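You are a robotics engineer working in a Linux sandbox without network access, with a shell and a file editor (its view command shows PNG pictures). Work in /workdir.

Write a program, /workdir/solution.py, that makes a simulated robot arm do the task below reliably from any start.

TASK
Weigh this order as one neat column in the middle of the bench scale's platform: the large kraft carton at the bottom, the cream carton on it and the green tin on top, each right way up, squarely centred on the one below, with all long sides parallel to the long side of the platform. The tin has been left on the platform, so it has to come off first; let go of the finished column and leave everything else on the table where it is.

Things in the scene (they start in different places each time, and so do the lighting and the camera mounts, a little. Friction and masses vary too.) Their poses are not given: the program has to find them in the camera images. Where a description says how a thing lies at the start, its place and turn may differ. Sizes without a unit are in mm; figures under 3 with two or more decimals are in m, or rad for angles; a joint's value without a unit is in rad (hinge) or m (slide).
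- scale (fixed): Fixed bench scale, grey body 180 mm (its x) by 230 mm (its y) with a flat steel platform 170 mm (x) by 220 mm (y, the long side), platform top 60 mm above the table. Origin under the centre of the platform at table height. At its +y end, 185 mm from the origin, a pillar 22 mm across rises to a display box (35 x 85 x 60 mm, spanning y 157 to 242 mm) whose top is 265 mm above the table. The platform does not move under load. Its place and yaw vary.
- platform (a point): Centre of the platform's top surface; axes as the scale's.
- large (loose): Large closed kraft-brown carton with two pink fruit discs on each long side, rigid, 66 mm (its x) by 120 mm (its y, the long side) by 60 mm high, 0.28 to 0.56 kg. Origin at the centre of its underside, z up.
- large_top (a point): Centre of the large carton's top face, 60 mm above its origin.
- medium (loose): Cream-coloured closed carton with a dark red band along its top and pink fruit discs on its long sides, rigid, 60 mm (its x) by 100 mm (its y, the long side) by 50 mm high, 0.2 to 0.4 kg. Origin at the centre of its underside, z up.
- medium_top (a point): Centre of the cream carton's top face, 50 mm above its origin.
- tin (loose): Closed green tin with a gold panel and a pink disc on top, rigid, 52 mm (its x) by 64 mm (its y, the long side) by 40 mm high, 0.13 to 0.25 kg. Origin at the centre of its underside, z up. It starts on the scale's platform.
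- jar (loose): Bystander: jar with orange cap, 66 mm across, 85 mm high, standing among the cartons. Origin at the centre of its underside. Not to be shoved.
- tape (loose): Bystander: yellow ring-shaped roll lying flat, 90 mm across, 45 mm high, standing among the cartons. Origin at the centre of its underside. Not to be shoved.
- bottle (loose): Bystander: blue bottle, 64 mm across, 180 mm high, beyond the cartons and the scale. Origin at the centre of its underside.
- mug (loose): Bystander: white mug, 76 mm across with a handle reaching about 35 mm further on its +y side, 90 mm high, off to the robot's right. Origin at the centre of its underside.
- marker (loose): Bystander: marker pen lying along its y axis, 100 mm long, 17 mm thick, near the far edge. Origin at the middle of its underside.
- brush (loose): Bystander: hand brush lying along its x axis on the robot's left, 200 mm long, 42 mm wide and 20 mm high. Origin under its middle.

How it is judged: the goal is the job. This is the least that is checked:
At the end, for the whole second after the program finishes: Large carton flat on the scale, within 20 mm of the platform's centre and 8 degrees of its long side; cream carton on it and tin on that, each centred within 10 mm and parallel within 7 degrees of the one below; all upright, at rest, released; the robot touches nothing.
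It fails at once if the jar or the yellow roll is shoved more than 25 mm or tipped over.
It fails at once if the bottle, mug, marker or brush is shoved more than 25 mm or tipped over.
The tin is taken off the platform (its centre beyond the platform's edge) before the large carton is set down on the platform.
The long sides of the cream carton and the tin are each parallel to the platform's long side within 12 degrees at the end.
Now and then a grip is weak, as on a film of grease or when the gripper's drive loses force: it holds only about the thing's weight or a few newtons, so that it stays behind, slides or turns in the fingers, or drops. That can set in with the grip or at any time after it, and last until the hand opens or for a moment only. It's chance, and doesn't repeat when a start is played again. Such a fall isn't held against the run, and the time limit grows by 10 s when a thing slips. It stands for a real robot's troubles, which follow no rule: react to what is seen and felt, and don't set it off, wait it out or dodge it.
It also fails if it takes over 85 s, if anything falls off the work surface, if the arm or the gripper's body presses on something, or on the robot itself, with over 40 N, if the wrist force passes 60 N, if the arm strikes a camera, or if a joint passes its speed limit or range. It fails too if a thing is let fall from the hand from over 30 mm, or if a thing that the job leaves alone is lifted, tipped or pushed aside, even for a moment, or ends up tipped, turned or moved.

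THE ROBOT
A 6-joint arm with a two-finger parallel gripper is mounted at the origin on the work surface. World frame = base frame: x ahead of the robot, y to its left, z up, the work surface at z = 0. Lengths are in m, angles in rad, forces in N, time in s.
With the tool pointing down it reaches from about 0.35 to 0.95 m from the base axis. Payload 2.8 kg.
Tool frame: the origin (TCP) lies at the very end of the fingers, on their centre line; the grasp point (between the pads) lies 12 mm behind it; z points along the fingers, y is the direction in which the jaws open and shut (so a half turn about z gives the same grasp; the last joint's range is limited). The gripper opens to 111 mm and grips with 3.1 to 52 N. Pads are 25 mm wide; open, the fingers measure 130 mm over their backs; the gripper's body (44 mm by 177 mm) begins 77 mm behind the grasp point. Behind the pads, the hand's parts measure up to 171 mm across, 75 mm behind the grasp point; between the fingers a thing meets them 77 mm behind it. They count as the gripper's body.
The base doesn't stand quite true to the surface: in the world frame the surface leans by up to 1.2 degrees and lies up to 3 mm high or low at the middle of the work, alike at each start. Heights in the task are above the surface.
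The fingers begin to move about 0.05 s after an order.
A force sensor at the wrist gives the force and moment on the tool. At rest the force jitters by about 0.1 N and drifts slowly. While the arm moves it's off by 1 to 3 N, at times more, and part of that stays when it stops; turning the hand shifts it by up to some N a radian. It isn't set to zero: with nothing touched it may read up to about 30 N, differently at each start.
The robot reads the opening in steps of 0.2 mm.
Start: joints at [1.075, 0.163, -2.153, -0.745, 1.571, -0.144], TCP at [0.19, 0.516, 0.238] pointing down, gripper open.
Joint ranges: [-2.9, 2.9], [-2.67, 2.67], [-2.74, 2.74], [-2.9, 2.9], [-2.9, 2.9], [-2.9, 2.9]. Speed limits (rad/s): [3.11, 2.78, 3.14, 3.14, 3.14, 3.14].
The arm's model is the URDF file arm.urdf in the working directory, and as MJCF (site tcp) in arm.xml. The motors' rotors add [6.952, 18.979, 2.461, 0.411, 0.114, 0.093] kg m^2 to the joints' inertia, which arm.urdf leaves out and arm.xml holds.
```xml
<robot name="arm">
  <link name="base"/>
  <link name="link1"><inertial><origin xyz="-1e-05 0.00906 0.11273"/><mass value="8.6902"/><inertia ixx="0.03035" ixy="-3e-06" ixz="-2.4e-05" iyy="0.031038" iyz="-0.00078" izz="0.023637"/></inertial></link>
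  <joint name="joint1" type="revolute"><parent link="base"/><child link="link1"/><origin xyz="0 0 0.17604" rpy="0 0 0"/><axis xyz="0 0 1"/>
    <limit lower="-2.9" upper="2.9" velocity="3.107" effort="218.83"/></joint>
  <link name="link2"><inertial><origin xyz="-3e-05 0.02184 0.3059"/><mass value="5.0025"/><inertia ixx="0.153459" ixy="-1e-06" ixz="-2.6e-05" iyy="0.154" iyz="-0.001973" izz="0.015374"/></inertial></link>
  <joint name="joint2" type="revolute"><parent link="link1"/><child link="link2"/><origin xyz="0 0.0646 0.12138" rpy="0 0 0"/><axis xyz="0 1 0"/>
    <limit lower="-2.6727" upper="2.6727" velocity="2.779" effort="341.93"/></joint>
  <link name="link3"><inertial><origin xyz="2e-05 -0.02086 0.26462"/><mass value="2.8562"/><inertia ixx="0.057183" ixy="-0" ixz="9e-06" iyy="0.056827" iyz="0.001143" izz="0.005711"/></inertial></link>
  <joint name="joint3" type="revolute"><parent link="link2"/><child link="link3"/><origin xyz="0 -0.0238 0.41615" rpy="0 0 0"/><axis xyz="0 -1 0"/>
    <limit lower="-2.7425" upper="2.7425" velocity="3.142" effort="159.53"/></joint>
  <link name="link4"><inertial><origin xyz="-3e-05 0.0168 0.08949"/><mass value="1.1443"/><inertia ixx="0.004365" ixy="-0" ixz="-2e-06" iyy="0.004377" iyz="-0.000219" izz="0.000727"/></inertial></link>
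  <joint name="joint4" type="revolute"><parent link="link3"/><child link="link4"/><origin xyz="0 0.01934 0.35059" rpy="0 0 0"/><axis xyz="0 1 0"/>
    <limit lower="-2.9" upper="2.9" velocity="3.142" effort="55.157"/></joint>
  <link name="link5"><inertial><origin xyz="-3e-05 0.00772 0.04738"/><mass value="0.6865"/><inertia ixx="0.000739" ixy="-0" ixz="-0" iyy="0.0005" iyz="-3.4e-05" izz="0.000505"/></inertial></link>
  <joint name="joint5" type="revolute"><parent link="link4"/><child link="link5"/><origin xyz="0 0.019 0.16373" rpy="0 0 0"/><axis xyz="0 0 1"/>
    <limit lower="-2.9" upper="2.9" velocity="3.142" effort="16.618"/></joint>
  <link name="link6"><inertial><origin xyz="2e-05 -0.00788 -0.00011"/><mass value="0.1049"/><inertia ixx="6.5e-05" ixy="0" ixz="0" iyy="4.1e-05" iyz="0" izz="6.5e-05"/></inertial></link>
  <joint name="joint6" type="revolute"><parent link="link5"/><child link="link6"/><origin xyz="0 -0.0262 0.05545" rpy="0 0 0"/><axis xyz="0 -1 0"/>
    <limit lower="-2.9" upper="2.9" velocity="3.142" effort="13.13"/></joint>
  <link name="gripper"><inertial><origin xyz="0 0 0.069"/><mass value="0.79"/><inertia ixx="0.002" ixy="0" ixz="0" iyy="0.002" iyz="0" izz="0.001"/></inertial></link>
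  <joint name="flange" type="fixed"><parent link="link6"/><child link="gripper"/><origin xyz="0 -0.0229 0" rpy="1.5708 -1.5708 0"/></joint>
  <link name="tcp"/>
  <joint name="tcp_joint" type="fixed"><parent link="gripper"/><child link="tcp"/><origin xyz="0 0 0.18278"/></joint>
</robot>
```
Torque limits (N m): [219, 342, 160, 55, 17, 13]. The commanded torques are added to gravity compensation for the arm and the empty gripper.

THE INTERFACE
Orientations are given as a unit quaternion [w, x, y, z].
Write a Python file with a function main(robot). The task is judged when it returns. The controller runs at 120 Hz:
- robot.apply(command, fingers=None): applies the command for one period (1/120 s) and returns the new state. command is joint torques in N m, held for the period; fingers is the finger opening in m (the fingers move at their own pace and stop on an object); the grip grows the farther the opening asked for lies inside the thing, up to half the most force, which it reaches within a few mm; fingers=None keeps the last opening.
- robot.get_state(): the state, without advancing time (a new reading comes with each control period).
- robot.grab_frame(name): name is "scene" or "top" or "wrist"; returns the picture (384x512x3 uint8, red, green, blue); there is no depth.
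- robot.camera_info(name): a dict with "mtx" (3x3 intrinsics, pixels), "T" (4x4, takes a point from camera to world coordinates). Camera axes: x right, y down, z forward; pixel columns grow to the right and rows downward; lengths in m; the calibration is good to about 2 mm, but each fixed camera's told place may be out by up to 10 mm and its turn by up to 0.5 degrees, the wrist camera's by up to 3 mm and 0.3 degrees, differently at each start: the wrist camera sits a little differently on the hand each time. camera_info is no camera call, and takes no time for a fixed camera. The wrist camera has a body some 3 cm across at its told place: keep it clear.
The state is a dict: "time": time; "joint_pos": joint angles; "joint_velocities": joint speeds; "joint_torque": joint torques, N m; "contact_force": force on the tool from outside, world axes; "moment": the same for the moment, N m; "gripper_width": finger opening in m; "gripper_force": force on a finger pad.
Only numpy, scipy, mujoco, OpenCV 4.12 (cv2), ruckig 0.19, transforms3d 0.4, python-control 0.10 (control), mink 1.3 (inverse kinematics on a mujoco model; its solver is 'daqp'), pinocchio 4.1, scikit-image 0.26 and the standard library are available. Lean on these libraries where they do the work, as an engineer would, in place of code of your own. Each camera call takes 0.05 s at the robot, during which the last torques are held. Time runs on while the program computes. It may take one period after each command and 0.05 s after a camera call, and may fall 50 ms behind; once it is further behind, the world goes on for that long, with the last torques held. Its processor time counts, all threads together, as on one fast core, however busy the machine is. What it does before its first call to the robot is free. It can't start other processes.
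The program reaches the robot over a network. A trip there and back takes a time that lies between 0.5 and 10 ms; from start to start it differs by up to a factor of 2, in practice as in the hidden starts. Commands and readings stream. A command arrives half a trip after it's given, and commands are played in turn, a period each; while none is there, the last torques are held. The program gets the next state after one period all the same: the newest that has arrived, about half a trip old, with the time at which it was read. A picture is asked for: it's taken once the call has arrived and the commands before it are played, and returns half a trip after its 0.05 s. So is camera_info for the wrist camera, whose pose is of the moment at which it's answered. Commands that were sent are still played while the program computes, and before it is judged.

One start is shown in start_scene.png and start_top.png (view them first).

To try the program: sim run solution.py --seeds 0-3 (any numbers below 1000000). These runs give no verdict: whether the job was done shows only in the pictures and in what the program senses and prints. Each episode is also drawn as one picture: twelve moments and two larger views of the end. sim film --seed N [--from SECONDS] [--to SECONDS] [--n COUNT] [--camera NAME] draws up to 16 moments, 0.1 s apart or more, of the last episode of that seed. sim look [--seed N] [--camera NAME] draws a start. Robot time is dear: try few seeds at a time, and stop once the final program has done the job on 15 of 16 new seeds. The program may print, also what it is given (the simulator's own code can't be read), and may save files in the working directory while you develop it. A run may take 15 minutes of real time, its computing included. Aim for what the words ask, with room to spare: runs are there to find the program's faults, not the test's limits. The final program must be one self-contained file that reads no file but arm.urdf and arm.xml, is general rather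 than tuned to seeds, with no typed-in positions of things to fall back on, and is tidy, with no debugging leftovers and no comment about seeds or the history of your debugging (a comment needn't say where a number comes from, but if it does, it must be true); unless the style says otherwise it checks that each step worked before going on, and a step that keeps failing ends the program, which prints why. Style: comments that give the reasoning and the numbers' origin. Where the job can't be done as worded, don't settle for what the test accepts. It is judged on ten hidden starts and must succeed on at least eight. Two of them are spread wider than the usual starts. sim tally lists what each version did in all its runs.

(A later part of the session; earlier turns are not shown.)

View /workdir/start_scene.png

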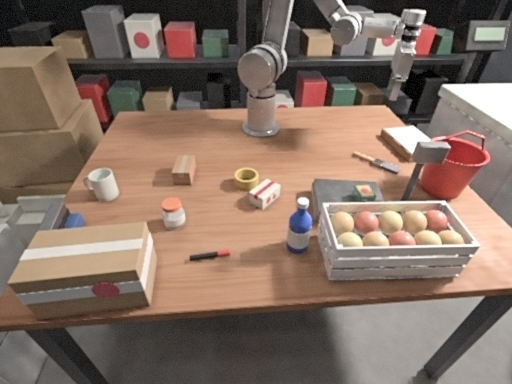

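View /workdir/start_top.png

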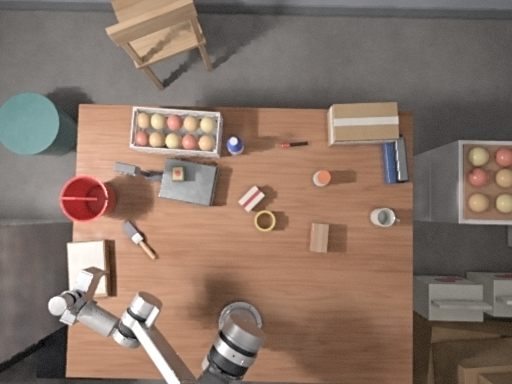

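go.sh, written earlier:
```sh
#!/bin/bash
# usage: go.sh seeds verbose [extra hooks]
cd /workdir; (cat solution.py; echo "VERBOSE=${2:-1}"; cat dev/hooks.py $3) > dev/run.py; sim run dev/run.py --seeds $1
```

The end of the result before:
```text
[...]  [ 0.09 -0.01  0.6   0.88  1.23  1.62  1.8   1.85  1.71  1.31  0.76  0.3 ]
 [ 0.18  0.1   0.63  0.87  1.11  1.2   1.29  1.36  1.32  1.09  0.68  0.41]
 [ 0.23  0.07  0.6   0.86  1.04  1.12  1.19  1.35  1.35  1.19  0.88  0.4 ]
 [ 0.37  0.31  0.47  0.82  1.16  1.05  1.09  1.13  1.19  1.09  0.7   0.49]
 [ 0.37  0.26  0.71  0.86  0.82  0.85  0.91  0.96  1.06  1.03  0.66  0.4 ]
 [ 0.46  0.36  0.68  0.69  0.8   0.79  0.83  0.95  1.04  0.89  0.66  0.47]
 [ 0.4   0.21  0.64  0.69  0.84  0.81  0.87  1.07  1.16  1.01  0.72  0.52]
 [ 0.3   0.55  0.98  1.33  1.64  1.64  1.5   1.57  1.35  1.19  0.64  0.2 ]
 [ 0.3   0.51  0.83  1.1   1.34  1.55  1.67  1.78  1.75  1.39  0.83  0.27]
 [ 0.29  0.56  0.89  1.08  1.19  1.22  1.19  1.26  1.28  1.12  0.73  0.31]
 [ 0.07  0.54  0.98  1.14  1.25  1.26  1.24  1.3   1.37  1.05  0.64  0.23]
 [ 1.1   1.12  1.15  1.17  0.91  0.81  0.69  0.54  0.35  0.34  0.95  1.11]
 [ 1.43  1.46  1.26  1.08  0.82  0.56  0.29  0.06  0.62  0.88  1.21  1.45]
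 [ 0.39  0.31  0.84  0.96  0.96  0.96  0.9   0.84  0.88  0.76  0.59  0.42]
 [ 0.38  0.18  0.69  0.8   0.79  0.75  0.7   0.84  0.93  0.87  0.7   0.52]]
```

```bash
cd /workdir; python3 - <<'E'
import sys; sys.path.insert(0,'dev'); from ed import Ed
r=Ed()
r('circle(0.0257)','circle(0.0263, z=0.0004)')
r('def circle(diameter):','def circle(diameter, z=0.0):')
r('np.sin(turn), 0) for','np.sin(turn), z) for')
r('''    depth: float = 0.0 ''','''    blur: float = 0.0006  # how far the edges in the picture may lie from those lines
    depth: float = 0.0 ''')
r('''    outline(0.220, 0.170))''','''    outline(0.220, 0.170), blur=0.003)  # its rim is rounded, and the body shows just outside it''')
r('max(1.3, 0.0006 * pixels_per_metre)','max(1.3, thing.blur * pixels_per_metre)')
r(') or 0.6 mm.',') or to its `blur`.')
r.save()
E
cat > dev/inject.py <<'E'

# ======== fault injection: (thing, nth grip of it, kind, distance from platform centre or None for at-lift)
_job=[None]; _n={}; _until=[0]; _done=set()
def _ji(o,s,r): o(s,r); _job[0]=s
_wrap(Job,'__init__',_ji)
def _pk2(o,s,th): _n[th.name]=_n.get(th.name,0)+1; o(s,th)
_wrap(Job,'pick',_pk2)
def _t2(o,s,*a,**k):
    j=_job[0]; t=s.state['time']; keep=s.opening
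    if j and j.held:
        p=s.hand()[:3,3]; dist=np.linalg.norm(p[:2]-j.poses[SCALE][:2,3])
        for f in FAULTS:
            name,n,dur,d=f
            if f not in _done and name in j.held.name and _n[j.held.name]==n and (d is None or (d>0 and dist<d) or (d<0 and dist>-d)):
                _done.add(f); _until[0]=t+dur; print(f'   INJECT {f} at {t:.2f} {np.round(p,3)}')
        if t<_until[0]: s.opening=j.grip.width+0.0006
    o(s,*a,**k); s.opening=keep
_wrap(Arm,'tick',_t2)
E
mk(){ (cat dev/inject.py; echo "FAULTS=$2") > dev/inj_$1.py; }
mk a "[('large',1,0.3,0.16),('cream',1,0.9,None)]"
mk b "[('cream',1,0.3,0.06),('tin',1,0.3,-0.07)]"
mk c "[('tin',2,0.3,0.06),('large',1,0.06,0.05)]"
dev/go.sh 2 1 dev/inj_a.py; dev/go.sh 3 1 dev/inj_b.py; dev/go.sh 5 1 dev/inj_c.py
```

```text
seed 2: ran (50.17 s, 1.62 s of it while the program computed)
  peaks (forces smoothed over 0.04 s; joint_speed as a share of its limit): {'wrist_N': 8.8, 'joint_speed': 0.6}
  printed:
       1.8 fit tin sc=0.94 q=1.00 p=[548.4 174.9  99. ] n=[ 0. -0.] yaw=28.0 d=[ 0.8  0.6 -1. ]
       1.8 fit scale sc=0.80 q=0.88 p=[552.3 205.2  59.1] n=[-0.   0.1] yaw=71.2 d=[ 0.3 -0.3  0.1]
       hold True [1.0] [-2.1 -0.5 29.1] 1.2 0.0
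       hold True [1.0] [-2.3 -0.6 28.8] 1.0 -0.3
       8.1 touch at [390.1 266.1  10.6] dz=-0.2 cmd err [ 0.3 -0.1  0.4]
      8.1 s  tin taken off the platform
       10.2 fit large carton sc=0.70 q=0.92 p=[ 605.3 -158.    58.2] n=[0.3 0.9] yaw=81.8 d=[ 0.9 -0.9 -1.8]
       hold True [0.79] [ 1.4 -0.4 36. ] 1.1 0.0
       INJECT ('large', 1, 0.3, 0.16) at 14.07 [0.575 0.049 0.109]
       hold True [0.72, 0.62, 0.78, 0.68, 0.75, 0.29, 0.95] [ 0.4 -0.5  9.8] 0.8 -0.2
       16.7 touch at [553.5 205.  102.8] dz=-7.2 cmd err [0.9 0.  0.8]
       17.8 fit large carton sc=0.77 q=0.92 p=[549.6 191.3 120.7] n=[-0.1 -0.1] yaw=71.3 d=[1.8 1.1 8. ]
     17.8 s  large carton out of place, 14.1 mm and 0.1 degrees off
       hold True [0.98] [-0.3 -0.3 35.9] 1.1 -0.2
       hold True [0.98] [-0.4 -0.3 35.9] 1.3 -0.2
       22.6 touch at [553.9 205.   84.8] dz=0.4 cmd err [0.6 0.2 0.6]
       23.8 fit large carton sc=0.75 q=0.96 p=[554.7 204.7 120.6] n=[ 0.1 -0. ] yaw=71.4 d=[ 0.3 -0.5 -0.1]
     23.8 s  large carton in place, 2.3 mm and 0.2 degrees off
       25.4 fit cream carton sc=0.96 q=0.96 p=[ 370.1 -237.8   49.5] n=[-0.3  0.1] yaw=152.0 d=[ 0.7 -0.8 -0.5]
       INJECT ('cream', 1, 0.9, None) at 27.38 [ 0.37  -0.238  0.017]
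       hold True [0.92] [-0.7 -0.6 14.4] 2.8 179.6
       28.9 touch at [ 370.4 -238.1   26.8] dz=4.3 cmd err [ 0.1 -0.3  0.5]
     28.9 s  the cream carton slid in the fingers and was put back
       30.6 fit cream carton sc=0.46 q=0.94 p=[ 371.1 -239.7   54.7] n=[-0.2  0.1] yaw=151.6 d=[ 0.6 -0.3  4.7]
       31.9 fit cream carton sc=0.95 q=0.97 p=[ 370.6 -239.    49.7] n=[-0.3  0.1] yaw=151.6 d=[ 0.7 -0.4 -5. ]
       hold True [0.92] [-0.5 -0.6 29.7] 2.3 179.7
       hold True [0.96] [-0.5 -0.6 29.6] 2.0 179.9
       38.8 touch at [556.5 204.4 141.4] dz=-0.9 cmd err [ 0.8 -0.1  0.7]
       39.9 fit cream carton sc=1.00 q=0.92 p=[557.1 204.1 171.5] n=[0. 0.] yaw=71.4 d=[ 0.4 -0.   0.4]
     39.9 s  cream carton in place, 2.4 mm and 0.1 degrees off
       41.5 fit tin sc=0.90 q=1.00 p=[390.4 264.5  37.8] n=[-0.  -0.1] yaw=71.2 d=[ 0.9 -0.1 -1.6]
       hold True [1.0] [-0.6 -0.6 29.7] 0.7 -0.2
       hold True [1.0] [-0.7 -0.6 29.5] 0.7 -0.3
       47.7 touch at [557.8 205.  180.4] dz=-1.9 cmd err [0.6 0.2 0.8]
       48.8 fit tin sc=0.95 q=1.00 p=[558.6 204.9 208.8] n=[-0.  -0.1] yaw=71.2 d=[ 0.8 -0.2 -1.1]
     48.8 s  tin in place, 1.7 mm and 0.0 degrees off
     48.8 s  the column is finished
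    data/r_2148611_15054.pkl
seed 2 drawn, picture: /workdir/pics/film_11_2.png
1 run
seed 3: ran (20.86 s, 0.83 s of it while the program computed)
  peaks (forces smoothed over 0.04 s; joint_speed as a share of its limit): {'wrist_N': 2.92, 'joint_speed': 0.6}
  printed:
       1.8 fit tin sc=0.96 q=1.00 p=[511.7 195.8  98.7] n=[ 0. -0.] yaw=32.5 d=[-0.4 -0.  -1.3]
       1.8 fit scale sc=0.72 q=1.00 p=[537.1 204.6  59.1] n=[-0.   0.1] yaw=93.7 d=[3.8 2.5 0.5]
       hold True [1.0] [-0.4 -0.2 30. ] 0.5 -0.0
       INJECT ('tin', 1, 0.3, -0.07) at 5.48 [0.466 0.201 0.094]
      6.6 s  the tin slipped out of the fingers
       8.2 fit tin sc=0.00 q=0.33 p=[437.4 279.   74.8] n=[ 0. -0.] yaw=111.7 d=[ -2.6  -1.8 -24.4]
       8.2 fit tin sc=0.00 q=0.47 p=[432.8 278.1  86. ] n=[30.9  9.8] yaw=108.5 d=[ -2.1   2.9 -13.1]
       11.9 fit tin sc=0.42 q=0.36 p=[874.8 390.2  91.8] n=[ 0.  -0.2] yaw=77.1 d=[-6.5  1.6 -7.3]
       11.9 fit tin sc=0.42 q=0.45 p=[871.1 404.  120.3] n=[-14.3 -25.7] yaw=89.9 d=[ 6.8  6.7 21.1]
       16.9 fit tin sc=0.36 q=0.33 p=[817.1 321.8 119.2] n=[0. 0.] yaw=79.7 d=[-4.3 -4.5 20.1]
       16.9 fit tin sc=0.36 q=0.50 p=[816.9 325.5 192. ] n=[  2.4 -46.7] yaw=78.2 d=[-0.7 -3.9 92.9]
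    Stopped: the tin is not to be seen right way up
    data/r_2148791_16754.pkl
seed 3 drawn, picture: /workdir/pics/film_12_3.png
1 run
seed 5: ran (39.03 s, 1.27 s of it while the program computed)
  peaks (forces smoothed over 0.04 s; joint_speed as a share of its limit): {'wrist_N': 6.17, 'joint_speed': 0.52}
  printed:
       1.8 fit tin sc=0.94 q=1.00 p=[561.8 222.9  96.7] n=[-0. -0.] yaw=57.5 d=[-1.  -0.4 -3.3]
       1.8 fit scale sc=0.74 q=1.00 p=[596.4 241.5  59.1] n=[0.  0.1] yaw=80.3 d=[ 4.2 -2.6  2.4]
       hold True [1.0] [-0.7 -0.9 30.4] 0.5 -0.2
       hold True [1.0] [-0.8 -0.9 30.2] 0.4 -0.3
       8.0 touch at [424.9 261.8   8.2] dz=-0.9 cmd err [ 0.4 -0.2  0.4]
      8.0 s  tin taken off the platform
       10.2 fit large carton sc=0.64 q=1.00 p=[ 635.9 -340.9   57.1] n=[-0.2 -0.4] yaw=148.7 d=[ 0.2  0.7 -2.9]
       hold True [0.95] [-0.2 -0.9 36.5] 2.6 179.8
       INJECT ('large', 1, 0.06, 0.05) at 15.39 [0.571 0.199 0.134]
       hold True [0.58, 1.0] [ 2.3 -0.9 13.4] 2.2 179.7
       17.8 touch at [597.9 239.  106.5] dz=-1.0 cmd err [0.7 0.6 0.9]
       18.9 fit large carton sc=0.82 q=1.00 p=[599.3 241.6 120.6] n=[0.1 0.4] yaw=80.4 d=[ 0.6 -0.   0.6]
     18.9 s  large carton in place, 2.8 mm and 0.1 degrees off
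       20.6 fit cream carton sc=0.97 q=0.92 p=[ 353.6 -294.5   48.1] n=[ 0.  -0.1] yaw=71.1 d=[-2.2  0.2 -1.9]
       hold True [0.98] [-0.7 -0.8 29.6] 0.7 -0.2
       hold True [0.97] [-0.9 -0.9 29.2] 0.6 -0.2
       27.8 touch at [599.5 242.1 140.7] dz=-1.3 cmd err [ 0.6 -0.1  0.6]
       28.9 fit cream carton sc=0.99 q=0.92 p=[600.3 241.5 171.4] n=[0.2 0.1] yaw=80.3 d=[ 0.5 -0.   1.5]
     28.9 s  cream carton in place, 0.9 mm and 0.0 degrees off
       30.4 fit tin sc=0.89 q=1.00 p=[425.8 261.7  36.5] n=[-0. -0.] yaw=80.4 d=[-1.  -0.4 -1.9]
       hold True [1.0] [-0.7 -0.8 30.1] 0.5 -0.3
       INJECT ('tin', 2, 0.3, 0.06) at 34.37 [0.538 0.249 0.207]
       hold True [0.45, 0.52, 0.67, 0.5, 0.6, 0.48, 0.67, 0.5, 0.53, 1.0] [-0.4 -1.   2. ] 0.2 -0.4
       36.6 touch at [600.1 242.5 207. ] dz=-2.5 cmd err [0.6 0.3 0.8]
       37.7 fit tin sc=0.94 q=1.00 p=[601.2 242.9 208.1] n=[-0.1 -0.1] yaw=80.5 d=[ 0.9 -0.1 -0.9]
     37.7 s  tin in place, 1.6 mm and 0.2 degrees off
     37.7 s  the column is finished
    data/r_2149147_17793.pkl
seed 5 drawn, picture: /workdir/pics/film_13_5.png
1 run
```

```bash
cd /workdir; python3 dev/show.py data/r_2148791_16754.pkl 4 9; sim film --seed 3 --from 5.3 --to 6.5 --n 12 --camera wrist
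```

View /workdir/m.png

```text
picture: /workdir/pics/part_1_3.png
```

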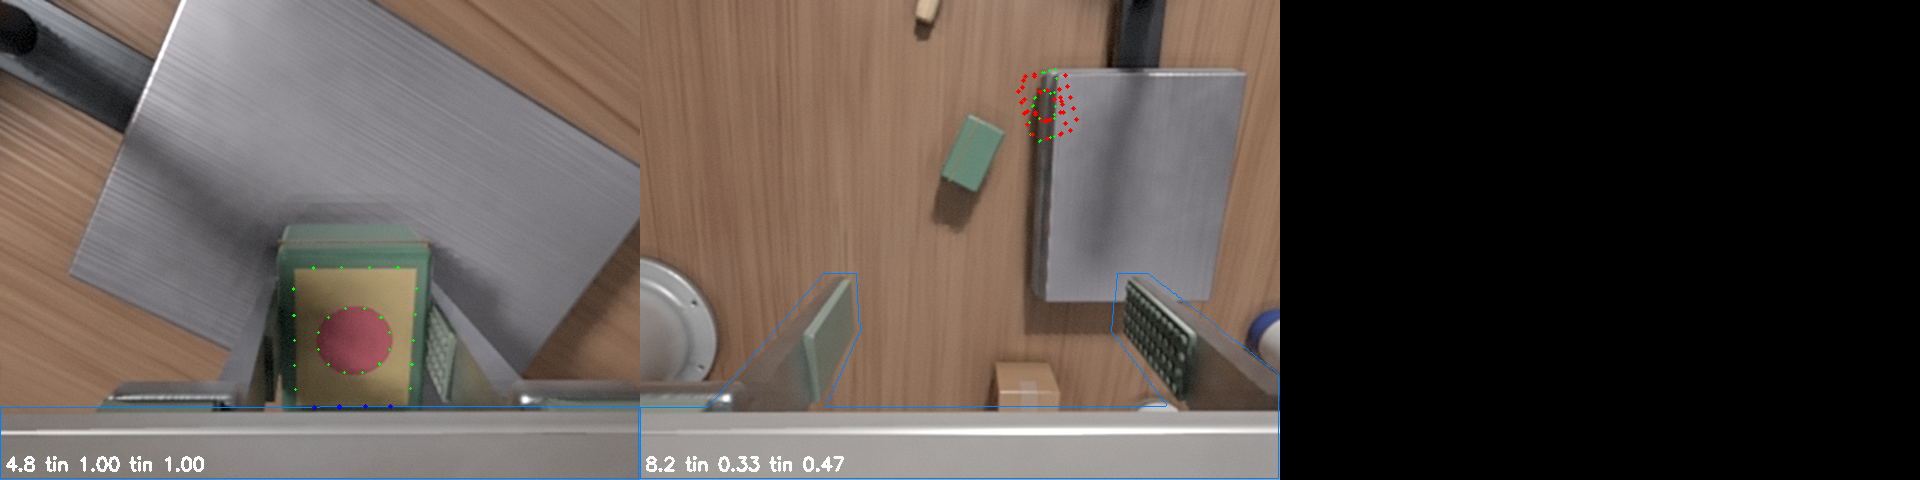

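```bash
cd /workdir; python3 - <<'E'
import sys; sys.path.insert(0,'dev'); from ed import Ed
r=Ed()
# top map
r('''        dark = view.value < 0.6 * cv2.medianBlur(view.value.clip(0, 255).astype(np.uint8), 21)
        bare = view.colour("wood") * ~dark * (view.colour("kraft") < 0.75)
''','''        bare = view.colour("wood") * (view.brightness() > 0.6) * (view.colour("kraft") < 0.75)
''')
r('''        # What is found is left out of later searches, and the faint kraft carton comes last.
        for thing in (SCALE, TIN, CREAM, *ROUND_THINGS, LARGE):
            pose = self.search(view, thing)
''','''        # The plainest things come first and are left out of the searches for the fainter ones.
        for thing in (CREAM, SCALE, TIN, ROLL, BOTTLE, JAR, LARGE):
            if thing is not TIN:  # which stands on the scale
                for known, pose in self.poses.items():
                    for points in solids(known, pose):
                        view.ignore(points)
            pose = self.search(view, thing)
''')
r('''            for known in self.poses if thing is not SCALE else ():
                for points in solids(known, self.poses[known]):
                    view.ignore(points)
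''','')
r('''    def colour(self, name):
''','''    def brightness(self):
        """Of each pixel, against that of its surroundings."""
        return self.value / (cv2.medianBlur(self.value.clip(0, 255).astype(np.uint8), 31) + 1.0)

    def colour(self, name):
        """How much each pixel has a colour, from 0 to 1."""
''')
r('''        return share * self.open
''','''        if name == "orange":  # wood in shadow is as saturated as the jar's cap, but darker
            share *= self.brightness() > 1.05
        return share * self.open
''')
# measuring
r.span('        pose, quality = view.fit(thing, guess, FIXED','        self.poses[thing] = pose\n        self.measured.add','''        if guess[:3, 0] @ known[:3, 0] < 0:  # keep the ends as they were named
            guess = guess @ frame(yaw=np.pi)
        pose, quality = view.fit(thing, guess, FIXED if thing is SCALE else LYING_FLAT)
        if quality < CLEAR_FIT and thing is not SCALE:
            # It may lean on something, or glare may have led the colour match astray.
            for start, spread in ((guess, FALLEN), (known, LYING_FLAT)):
                other, other_quality = view.fit(thing, start, spread, (10, 7, 4, 3))
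                if other_quality > quality + 0.15:
                    pose, quality = other, other_quality
        if quality < (FAIR_FIT if score > 0.3 else CLEAR_FIT):
            return False
''')
r('GOOD_FIT = 0.6\n','FAIR_FIT, CLEAR_FIT = 0.6, 0.8  # true fits were seen to reach about 0.9, false ones 0.5\n')
r('best[1] < GOOD_FIT','best[1] < FAIR_FIT')
r('if best[1] > 0.75:','if best[1] > CLEAR_FIT:')
r('if moved[1] > best[1] + 0.1:','if moved[1] > best[1] + 0.05:')
# carrying
r('''SAG = 0.010  # kept under a load on top of that, in case it slides down in the fingers
''','')
r('def travel(self, goal, sag=SAG):','def travel(self, goal, sag=0.0):')
r('''        `sag` is how much lower than thought the load may hang.''','''        A load is carried so high that it clears everything even if it slides down to the very
        tips of the fingers, and higher by `sag`.''')
r('''            load = transform(self.in_hand, patch((-length / 2, length / 2), (-width / 2, width / 2), -height - sag))
''','''            load = transform(self.in_hand, patch((-length / 2, length / 2), (-width / 2, width / 2), -height))
            load[:, 2] = np.minimum(load[:, 2], GAP - height - 0.003) - sag
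''')
r('sag=0.03 if crooked else SAG','sag=0.02 if crooked else 0.0')
r('''        if not self.measure_hold() or gripped[2, 3] - self.in_hand[2, 3] > 0.007:
            self.touch_down(grip.pose[2] + 0.005, TOUCH_FORCE)
            raise Mishap(f"the {thing.name} slid in the fingers and was put back")
''','''        level = self.measure_hold() and gripped[2, 3] - self.in_hand[2, 3] < 0.007
        if not level or self.arm.state["gripper_force"] < GRIP_FORCE / 2:
            self.touch_down(grip.pose[2] + 0.005, TOUCH_FORCE)
            raise Mishap(f"the grip on the {thing.name} did not hold, so it was put back")
'''.replace('level','firm'))
r('PAD_HEIGHT = 0.012','GRIP_FORCE = 26.0  # on a pad, with the opening asked for well inside the thing\nPAD_HEIGHT = 0.012')
r('''        if not self.measure_hold() or tilt_of(self.in_hand) > np.radians(20):
            return False
        goal = self.hand_pose_for(place, self.stack_yaw)
''','''        if not self.measure_hold() or tilt_of(self.in_hand) > np.radians(20):
            return False
        goal = self.hand_pose_for(place, self.stack_yaw)
        if goal[2] > self.arm.pose[2]:  # it hangs so low that it may have swept its support aside
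            return False
''')
r('''            pads_on = abs(shift) < length / 2 - 0.013
            if width > FULLY_OPEN - 0.01 or not pads_on or not self.wrist_can_take(yaw, pose[:2, 3]):
                continue
            opening = min(width + 0.024, FULLY_OPEN)
            place = transform(frame(*transform(pose, [0, 0, -depth]), yaw), [shift, 0, 0])
''','''            place = transform(frame(*transform(pose, [0, 0, -depth]), yaw), [shift, 0, 0])
            fits = width < FULLY_OPEN - 0.01 and abs(shift) < length / 2 - 0.013  # pads wholly on it
            if not fits or np.hypot(*place[:2]) < FOLDED_REACH or not self.wrist_can_take(yaw, place):
                continue
            opening = min(width + 0.024, FULLY_OPEN)
''')
r('''NEAREST_REACH = 0.40   # with the fingers down and low, joint 3 runs out of range at 0.385
''','''FOLDED_REACH = 0.387   # nearer the base, joint 3 runs out of range with the fingers down and low
NEAREST_REACH = 0.40   # kept to where there is a choice
''')
r.span('        if self.check_layer(thing):\n            self.column.append','    def clear','''        if self.check_layer(thing):
            self.column.append(thing)
        elif not self.on_its_support(thing):
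            self.shaken = True

''')
r('''    def check_layer(''','''    def on_its_support(self, thing):
        """Whether it came down squarely enough not to have pushed the layer below."""
        offset, rise, _ = self.errors_of(thing)
        return offset < 0.012 and rise < 0.015

    def check_layer(''')
r.span('        offset, rise, _ = self.errors_of(thing)\n        landed','    def next_move','''        places = np.array([left_at, self.poses[thing][:2, 3]]) - self.poses[SCALE][:2, 3]
        if np.linalg.norm(places, axis=1).min() < 0.15 and not self.on_its_support(thing):
            self.shaken = True

''')
r.save()
E
sed -i 's/j.grip.width+0.0006/j.grip.width+(0.0006 if dur_[0]<0.2 else 0.008)/; s/_until\[0\]=t+dur;/_until[0]=t+dur; dur_[0]=dur;/; s/_until=\[0\];/_until=[0]; dur_=[0];/' dev/inject.py
for s in $(seq 31 70); do f=$(sim look --seed $s --camera top | awk '{print $2}'); mv $f looks/top_$s.png; done
sed -i 's/^while len(out)%5/out=out[30:]\nwhile len(out)%5/' dev/test_top.py; python3 dev/test_top.py
python3 - <<'E'
import sys; sys.path.insert(0,'/workdir'); import solution as S, numpy as np
class R:
    def get_state(s): return dict(joint_pos=np.array([1.075,0.163,-2.153,-0.745,1.571,-0.144]),contact_force=np.zeros(3))
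a=S.Arm(R())
for z in (0.005,0.02,0.06,0.1,0.15):
    for r in np.arange(0.42,0.33,-0.002):
        try: q=a.joint_path(np.linspace(a.pose,[r,0,z,1.],10))
        except S.Failure: break
    print(z,round(r+0.002,3),q[-1].round(2))
E
```

View /workdir/m.png

```text
pics/look_1.png 0.89/0.34 0.86/0.27 0.67/0.00 0.81/0.36 0.53/0.00 0.82/0.13 0.90/0.33 0.5
pics/look_2.png 0.90/0.46 0.87/0.32 0.69/0.00 0.92/0.15 0.62/0.00 0.79/0.01 0.61/0.47 0.5
pics/look_3.png 0.89/0.31 0.84/0.27 0.58/0.00 0.84/0.23 0.44/0.00 0.86/0.00 0.58/0.31 0.5
pics/look_4.png 0.88/0.39 0.84/0.30 0.65/0.00 0.95/0.33 0.55/0.00 0.76/0.01 0.73/0.38 0.49
pics/look_5.png 0.94/0.45 0.81/0.27 0.64/0.02 0.95/0.26 0.59/0.02 0.83/0.04 0.60/0.29 0.49
pics/look_6.png 0.86/0.46 0.82/0.28 0.61/0.01 0.96/0.26 0.49/0.00 0.83/0.07 0.49/0.38 0.47
looks/top_7.png 0.90/0.38 0.84/0.27 0.59/0.00 0.86/0.23 0.59/0.00 0.83/0.00 0.66/0.36 0.47
looks/top_8.png 0.89/0.34 0.83/0.24 0.64/0.00 0.73/0.26 0.47/0.00 0.85/0.01 0.67/0.32 0.47
looks/top_9.png 0.91/0.42 0.86/0.26 0.65/0.00 0.89/0.28 0.51/0.00 0.76/0.02 0.62/0.32 0.48
looks/top_10.png 0.84/0.39 0.83/0.29 0.62/0.00 0.82/0.24 0.48/0.00 0.70/0.02 0.78/0.36 0.47
looks/top_11.png 0.90/0.45 0.88/0.32 0.70/0.00 0.54/0.25 0.68/0.02 0.55/0.00 0.70/0.34 0.47
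looks/top_12.png 0.92/0.49 0.86/0.29 0.74/0.00 0.72/0.39 0.56/0.00 0.69/0.00 0.82/0.39 0.47
looks/top_13.png 0.87/0.39 0.84/0.28 0.62/0.00 0.94/0.30 0.47/0.00 0.90/0.00 0.75/0.29 0.47
looks/top_14.png 0.92/0.45 0.83/0.27 0.63/0.00 0.92/0.23 0.61/0.01 0.82/0.00 0.68/0.35 0.48
looks/top_15.png 0.89/0.36 0.83/0.31 0.61/0.00 0.91/0.31 0.52/0.00 0.63/0.00 0.74/0.39 0.48
looks/top_16.png 0.86/0.48 0.87/0.34 0.74/0.00 0.78/0.30 0.53/0.01 0.62/0.03 0.84/0.28 0.48
looks/top_17.png 0.83/0.30 0.81/0.29 0.50/0.00 0.94/0.36 0.38/0.00 0.92/0.12 0.42/0.24 0.48
looks/top_18.png 0.89/0.44 0.82/0.31 0.67/0.00 0.84/0.34 0.68/0.02 0.69/0.01 0.60/0.32 0.48
looks/top_19.png 0.90/0.41 0.85/0.39 0.61/0.00 0.84/0.28 0.47/0.00 0.79/0.00 0.72/0.39 0.48
looks/top_20.png 0.89/0.37 0.87/0.34 0.65/0.00 0.90/0.35 0.50/0.00 0.65/0.00 0.80/0.31 0.47
looks/top_21.png 0.90/0.33 0.85/0.26 0.59/0.00 0.85/0.38 0.33/0.00 0.85/0.00 0.70/0.30 0.48
looks/top_22.png 0.90/0.35 0.85/0.29 0.63/0.00 0.95/0.41 0.64/0.00 0.39/0.03 0.75/0.36 0.48
looks/top_23.png 0.89/0.38 0.85/0.40 0.59/0.00 0.91/0.23 0.53/0.00 0.85/0.00 0.57/0.29 0.48
looks/top_24.png 0.89/0.46 0.89/0.33 0.65/0.00 0.93/0.19 0.57/0.00 0.84/0.00 0.62/0.42 0.48
looks/top_25.png 0.88/0.33 0.81/0.30 0.61/0.00 0.70/0.31 0.28/0.00 0.89/0.00 0.58/0.26 0.48
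looks/top_26.png 0.92/0.42 0.86/0.38 0.64/0.00 0.81/0.25 0.43/0.00 0.70/0.00 0.45/0.30 0.49
looks/top_27.png 0.91/0.44 0.84/0.25 0.68/0.00 0.79/0.30 0.58/0.00 0.80/0.05 0.83/0.32 0.49
looks/top_28.png 0.87/0.45 0.86/0.33 0.66/0.00 0.75/0.21 0.53/0.00 0.64/0.01 0.71/0.33 0.48
looks/top_29.png 0.94/0.43 0.88/0.32 0.64/0.00 0.87/0.24 0.63/0.02 0.72/0.01 0.60/0.37 0.5
looks/top_30.png 0.93/0.47 0.85/0.29 0.70/0.00 0.89/0.32 0.54/0.00 0.74/0.01 0.85/0.30 0.5
looks/top_31.png 0.87/0.35 0.86/0.31 0.59/0.09 0.89/0.32 0.61/0.01 0.94/0.01 0.68/0.33 0.5
looks/top_32.png 0.92/0.42 0.87/0.27 0.67/0.00 0.91/0.29 0.58/0.00 0.78/0.00 0.71/0.34 0.49
looks/top_33.png 0.92/0.47 0.88/0.32 0.68/0.00 0.87/0.17 0.54/0.00 0.66/0.00 0.78/0.40 0.49
looks/top_34.png 0.88/0.36 0.79/0.31 0.54/0.00 0.93/0.28 0.47/0.00 0.78/0.09 0.78/0.35 0.49
looks/top_35.png 0.88/0.33 0.82/0.23 0.62/0.00 0.94/0.25 0.45/0.00 0.76/0.00 0.71/0.31 0.49
looks/top_36.png 0.93/0.45 0.90/0.29 0.69/0.00 0.81/0.28 0.54/0.00 0.52/0.04 0.80/0.37 0.49
looks/top_37.png 0.91/0.47 0.84/0.28 0.64/0.00 0.84/0.24 0.68/0.00 0.72/0.02 0.44/0.43 0.49
looks/top_38.png 0.89/0.39 0.86/0.32 0.68/0.00 0.82/0.27 0.49/0.00 0.46/0.01 0.86/0.31 0.49
looks/top_39.png 0.91/0.41 0.85/0.26 0.65/0.00 0.90/0.39 0.46/0.00 0.84/0.04 0.78/0.29 0.48
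looks/top_40.png 0.85/0.27 0.83/0.26 0.55/0.00 0.82/0.42 0.46/0.00 0.70/0.09 0.87/0.29 0.49
looks/top_41.png 0.89/0.39 0.84/0.34 0.58/0.00 0.98/0.25 0.46/0.00 0.66/0.00 0.82/0.33 0.49
looks/top_42.png 0.90/0.46 0.84/0.29 0.66/0.00 0.94/0.19 0.63/0.01 0.82/0.02 0.81/0.28 0.48
looks/top_43.png 0.90/0.36 0.85/0.28 0.69/0.00 0.92/0.37 0.58/0.00 0.71/0.00 0.80/0.36 0.49
looks/top_44.png 0.85/0.39 0.85/0.27 0.64/0.00 0.90/0.27 0.42/0.00 0.77/0.00 0.55/0.29 0.5
looks/top_45.png 0.90/0.32 0.83/0.27 0.67/0.00 0.87/0.34 0.57/0.01 0.80/0.09 0.78/0.35 0.49
looks/top_46.png 0.89/0.41 0.85/0.26 0.59/0.00 0.84/0.21 0.60/0.00 0.90/0.05 0.43/0.32 0.49
looks/top_47.png 0.91/0.39 0.85/0.30 0.67/0.00 0.95/0.34 0.54/0.00 0.68/0.03 0.84/0.31 0.5
looks/top_48.png 0.90/0.45 0.89/0.34 0.73/0.00 0.86/0.30 0.63/0.02 0.59/0.00 0.90/0.33 0.5
looks/top_49.png 0.93/0.40 0.82/0.30 0.64/0.00 0.91/0.26 0.47/0.00 0.71/0.00 0.62/0.34 0.49
looks/top_50.png 0.93/0.47 0.84/0.27 0.63/0.00 0.73/0.28 0.58/0.00 0.81/0.02 0.67/0.35 0.49
looks/top_51.png 0.87/0.35 0.88/0.27 0.58/0.00 0.96/0.42 0.57/0.00 0.62/0.01 0.87/0.36 0.49
looks/top_52.png 0.88/0.49 0.87/0.28 0.69/0.00 0.84/0.15 0.58/0.00 0.76/0.02 0.59/0.44 0.49
looks/top_53.png 0.88/0.40 0.86/0.27 0.68/0.00 0.96/0.37 0.53/0.00 0.85/0.00 0.84/0.29 0.49
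looks/top_54.png 0.87/0.39 0.84/0.30 0.64/0.00 0.95/0.30 0.43/0.00 0.75/0.10 0.91/0.30 0.49
looks/top_55.png 0.86/0.39 0.84/0.25 0.59/0.00 0.79/0.40 0.48/0.00 0.77/0.03 0.81/0.29 0.49
looks/top_56.png 0.85/0.41 0.85/0.27 0.66/0.00 0.90/0.29 0.51/0.00 0.86/0.00 0.65/0.32 0.51
looks/top_57.png 0.93/0.49 0.87/0.32 0.70/0.00 0.70/0.26 0.64/0.01 0.48/0.01 0.88/0.22 0.49
looks/top_58.png 0.87/0.33 0.81/0.30 0.60/0.00 0.94/0.33 0.31/0.00 0.90/0.00 0.75/0.28 0.51
looks/top_59.png 0.91/0.41 0.88/0.31 0.70/0.00 0.92/0.21 0.68/0.00 0.67/0.01 0.81/0.42 0.5
looks/top_60.png 0.87/0.35 0.82/0.35 0.55/0.00 0.79/0.26 0.37/0.00 0.84/0.00 0.53/0.30 0.51
looks/top_61.png 0.84/0.31 0.85/0.35 0.66/0.00 0.84/0.41 0.55/0.00 0.66/0.03 0.88/0.37 0.51
looks/top_62.png 0.89/0.30 0.84/0.25 0.63/0.00 0.93/0.41 0.55/0.00 0.81/0.01 0.85/0.35 0.5
looks/top_63.png 0.91/0.32 0.86/0.27 0.64/0.00 0.86/0.31 0.52/0.00 0.62/0.07 0.81/0.38 0.5
looks/top_64.png 0.93/0.44 0.84/0.28 0.72/0.00 0.97/0.31 0.59/0.00 0.81/0.01 0.82/0.31 0.49
looks/top_65.png 0.92/0.47 0.85/0.34 0.59/0.00 0.87/0.15 0.71/0.02 0.72/0.12 0.45/0.38 0.48
looks/top_66.png 0.86/0.43 0.87/0.31 0.69/0.00 0.87/0.31 0.63/0.01 0.58/0.00 0.85/0.30 0.49
looks/top_67.png 0.91/0.42 0.85/0.32 0.63/0.00 0.91/0.33 0.64/0.02 0.91/0.00 0.55/0.33 0.48
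looks/top_68.png 0.89/0.35 0.86/0.33 0.59/0.00 0.93/0.38 0.54/0.00 0.95/0.00 0.73/0.33 0.48
looks/top_69.png 0.91/0.45 0.86/0.32 0.67/0.00 0.89/0.20 0.44/0.00 0.82/0.02 0.71/0.40 0.49
looks/top_70.png 0.87/0.44 0.85/0.27 0.59/0.00 0.92/0.23 0.53/0.00 0.81/0.00 0.56/0.39 0.49
Traceback (most recent call last):
  File "<stdin>", line 9, in <module>
NameError: name 'q' is not defined
```

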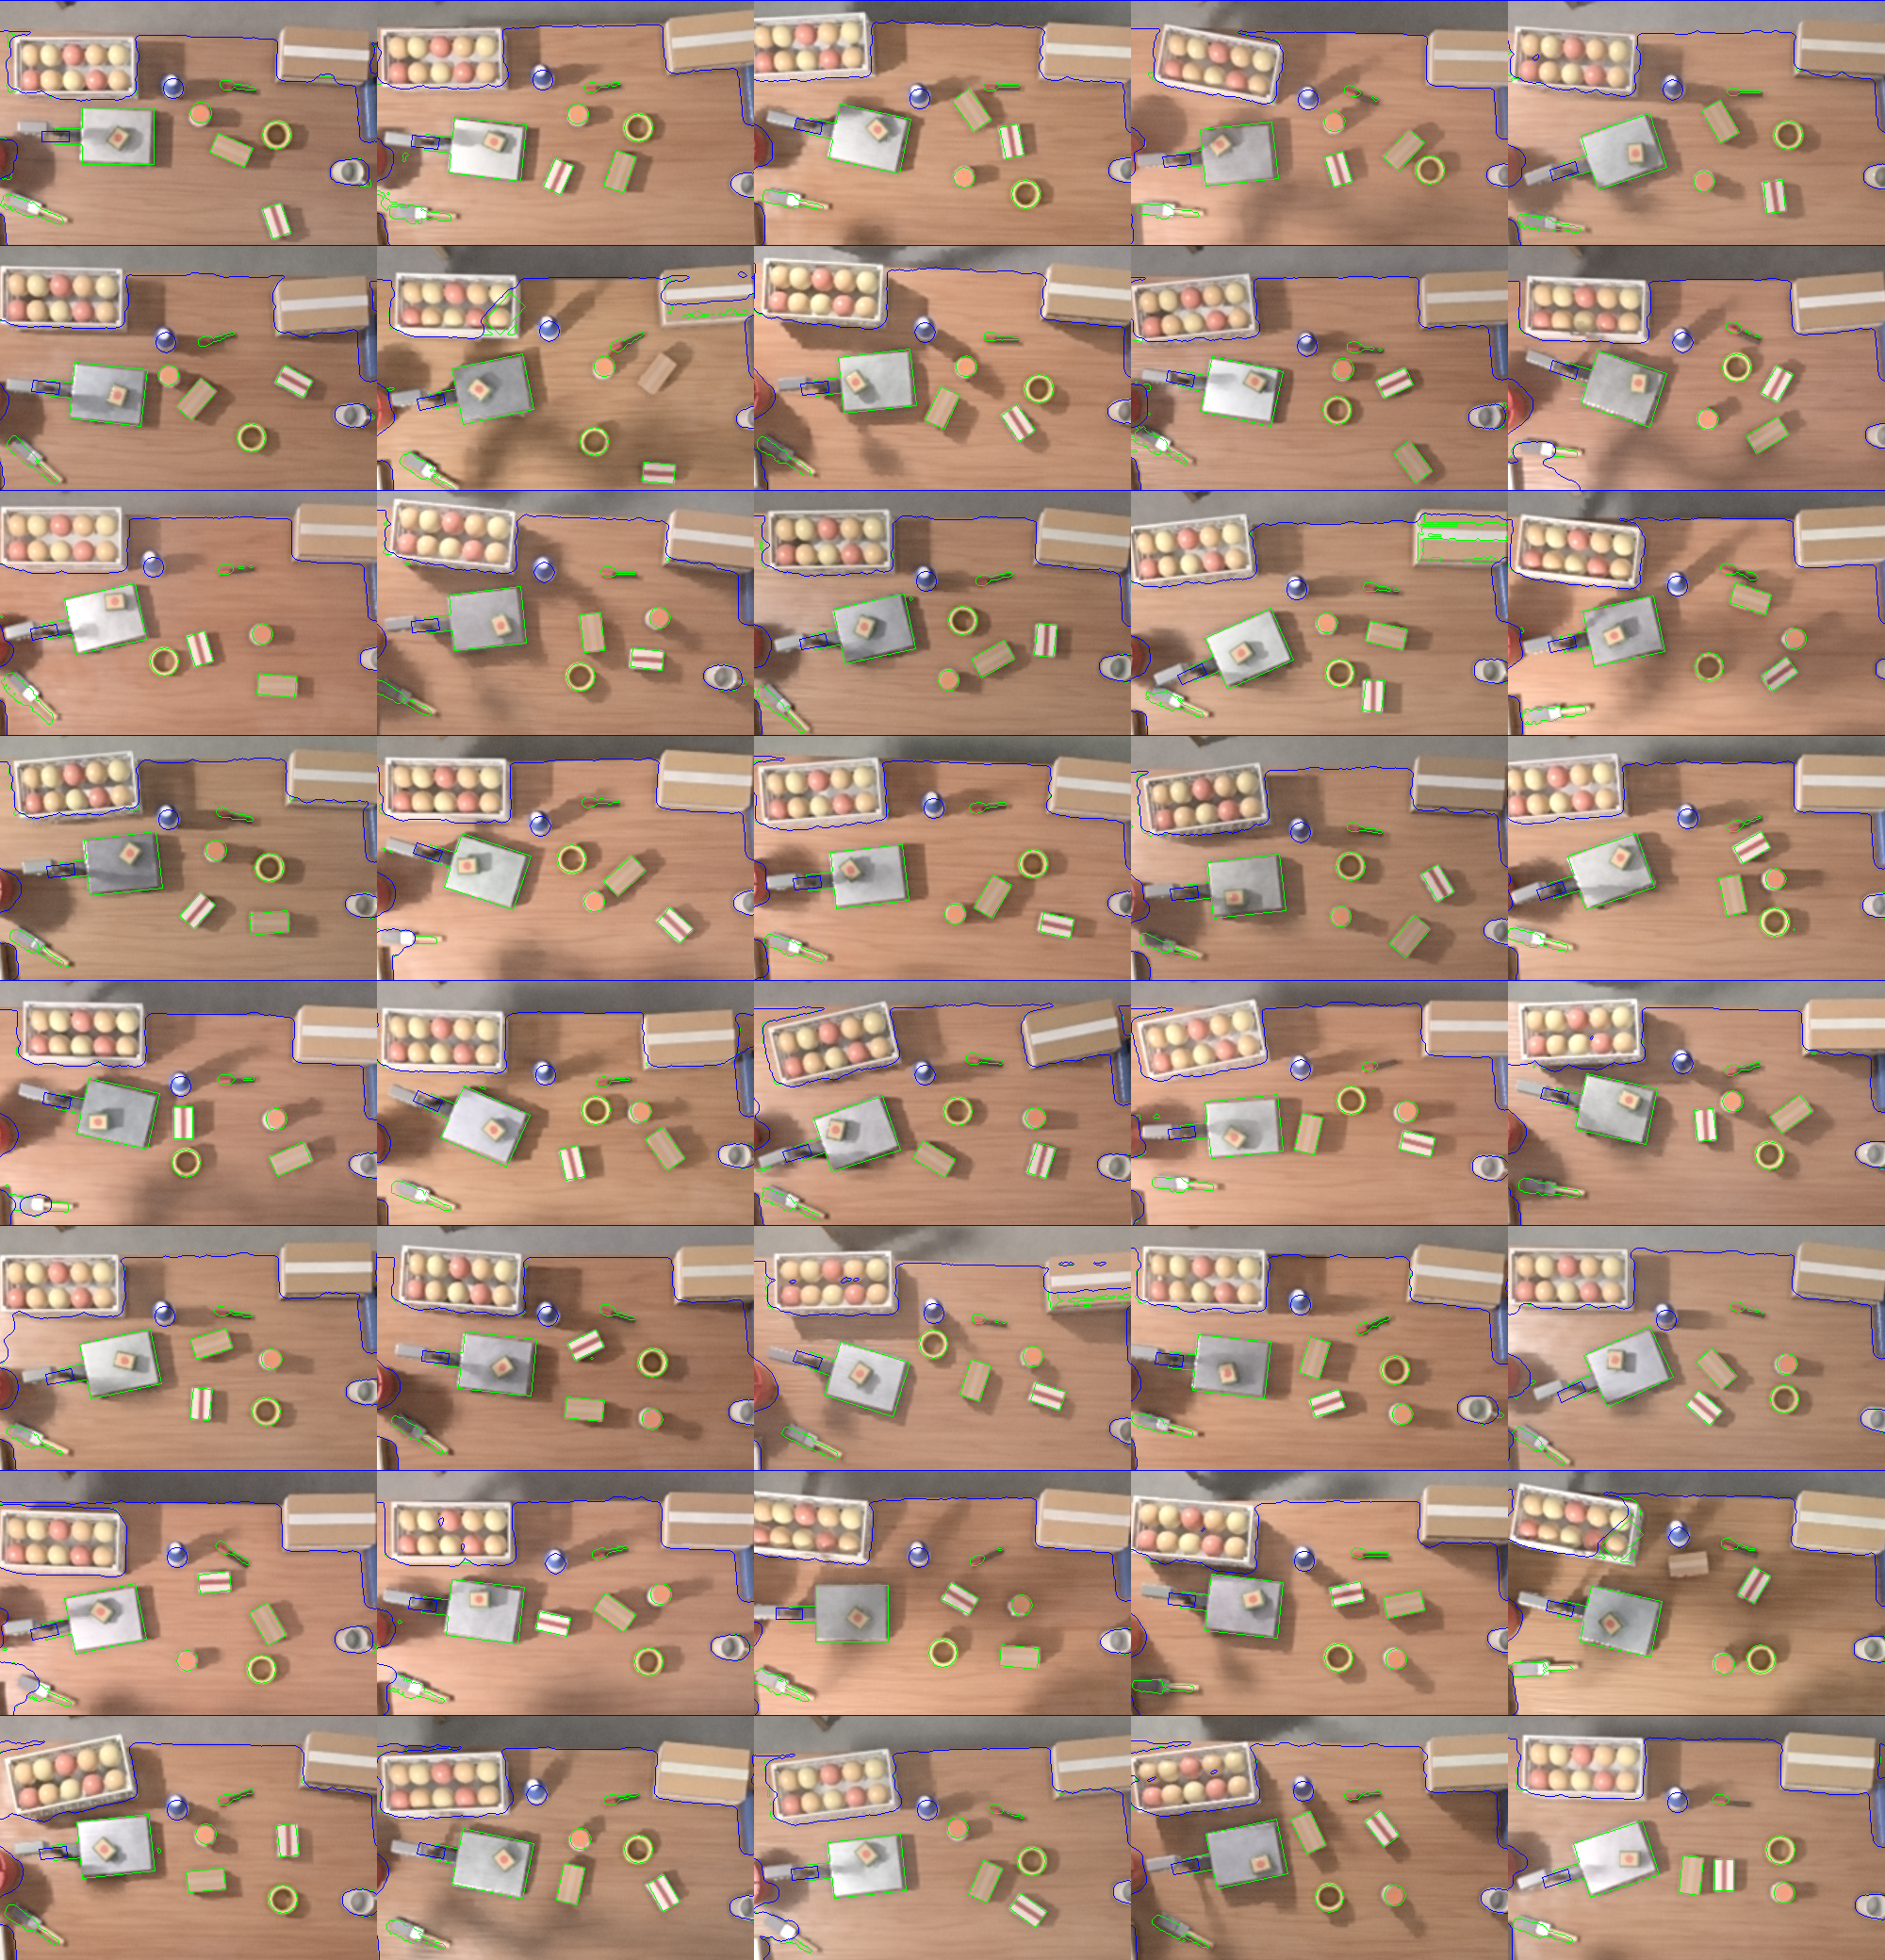

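```bash
cd /workdir; cat > dev/kstat.py <<'E'
import sys,pickle,glob,cv2,numpy as np
sys.path.insert(0,'.'); import solution as S
sh,L=pickle.load(open('data/p1_0_780.pkl','rb')); K,T=sh[0]['K'],sh[0]['T']
rows=[];P={}
for s in range(1,71):
    im=cv2.imread(f'pics/look_{s}.png' if s<7 else f'looks/top_{s}.png')[...,::-1].copy(); g=S.white_balance(im)
    v=S.View(im,K,T,g); tb=S.Table(S.View(im,K,T,g)); p=tb.poses[S.LARGE]
    if s in(37,65):
        c={37:(0.595,-0.29),65:(0.67,-0.02)}[s]; p,_=v.match(S.LARGE,c,0.05,0.06,0.004); print(s,_,p[:2,3],np.degrees(S.yaw_of(p)),tb.poses[S.BOTTLE][:2,3])
    P[s]=p
    def samp(pts):
        uv=v.project(S.transform(p,pts)).round().astype(int); return np.median(v.hue[uv[:,1],uv[:,0]]),np.median(v.saturation[uv[:,1],uv[:,0]])
    i=samp(S.patch((-.05,.05),(-.025,.025),0,.004)); o=samp(np.array(S.circle(.19))[:,0])
    rows.append((s,i[0]-23.2,i[1]-.41,i[0]-o[0],i[1]-o[1]))
R=np.array(rows); np.set_printoptions(precision=3,suppress=True); print(R[np.argsort(R[:,1])][:12]); print(R[np.argsort(-R[:,2])][:8]); print(R.mean(0),R.std(0))
pickle.dump(P,open('data/P.pkl','wb'))
E
python3 dev/kstat.py
python3 - <<'E'
import sys; sys.path.insert(0,'/workdir'); import solution as S, numpy as np
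class R:
    def get_state(s): return dict(joint_pos=np.array([1.075,0.163,-2.153,-0.745,1.571,-0.144]),contact_force=np.zeros(3))
a=S.Arm(R())
for z in (0.005,0.02,0.06,0.1,0.15):
    for r in np.arange(0.42,0.33,-0.002):
        try: q=a.joint_path(np.linspace(a.pose,[r*np.cos(1.2),r*np.sin(1.2),z,1.],10))
        except S.Failure: break
    print(z,round(r+0.002,3),q[-1].round(2))
E
```

```text
37 0.3063175082206726 [ 0.627 -0.322] 144.0 [0.764 0.02 ]
65 0.0988103449344635 [ 0.718 -0.04 ] 18.0 [0.824 0.024]
[[65.    -1.181 -0.045 -0.463 -0.085]
 [37.    -1.126 -0.078 -1.016 -0.089]
 [ 6.    -0.321 -0.087 -0.159 -0.106]
 [52.     0.149 -0.091  0.909 -0.113]
 [26.     0.635 -0.052  0.56  -0.065]
 [69.     0.723 -0.092  1.589 -0.113]
 [ 2.     0.823 -0.081  1.531 -0.098]
 [29.     0.932 -0.073  1.404 -0.092]
 [70.     0.949 -0.073  1.688 -0.064]
 [24.     0.963 -0.077  1.164 -0.086]
 [46.     0.971 -0.05   0.969 -0.057]
 [11.     0.973 -0.091  1.156 -0.096]]
[[31.     2.841 -0.037  3.423 -0.061]
 [ 7.     2.583 -0.039  2.776 -0.044]
 [17.     1.026 -0.043  1.222 -0.043]
 [65.    -1.181 -0.045 -0.463 -0.085]
 [21.     2.66  -0.047  3.449 -0.078]
 [20.     3.868 -0.048  4.827 -0.078]
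 [46.     0.971 -0.05   0.969 -0.057]
 [14.     2.298 -0.05   2.554 -0.056]]
[35.5    2.346 -0.069  2.853 -0.081] [20.205  1.344  0.017  1.411  0.018]
0.005 0.39 [ 1.    0.95 -2.72 -2.09  1.57 -0.  ]
0.02 0.394 [ 1.    0.86 -2.72 -2.01  1.57 -0.  ]
0.06 0.4 [ 1.    0.62 -2.72 -1.77  1.57  0.  ]
0.1 0.396 [ 1.    0.39 -2.72 -1.54  1.57 -0.  ]
0.15 0.378 [ 0.99  0.08 -2.72 -1.23  1.57 -0.01]
```

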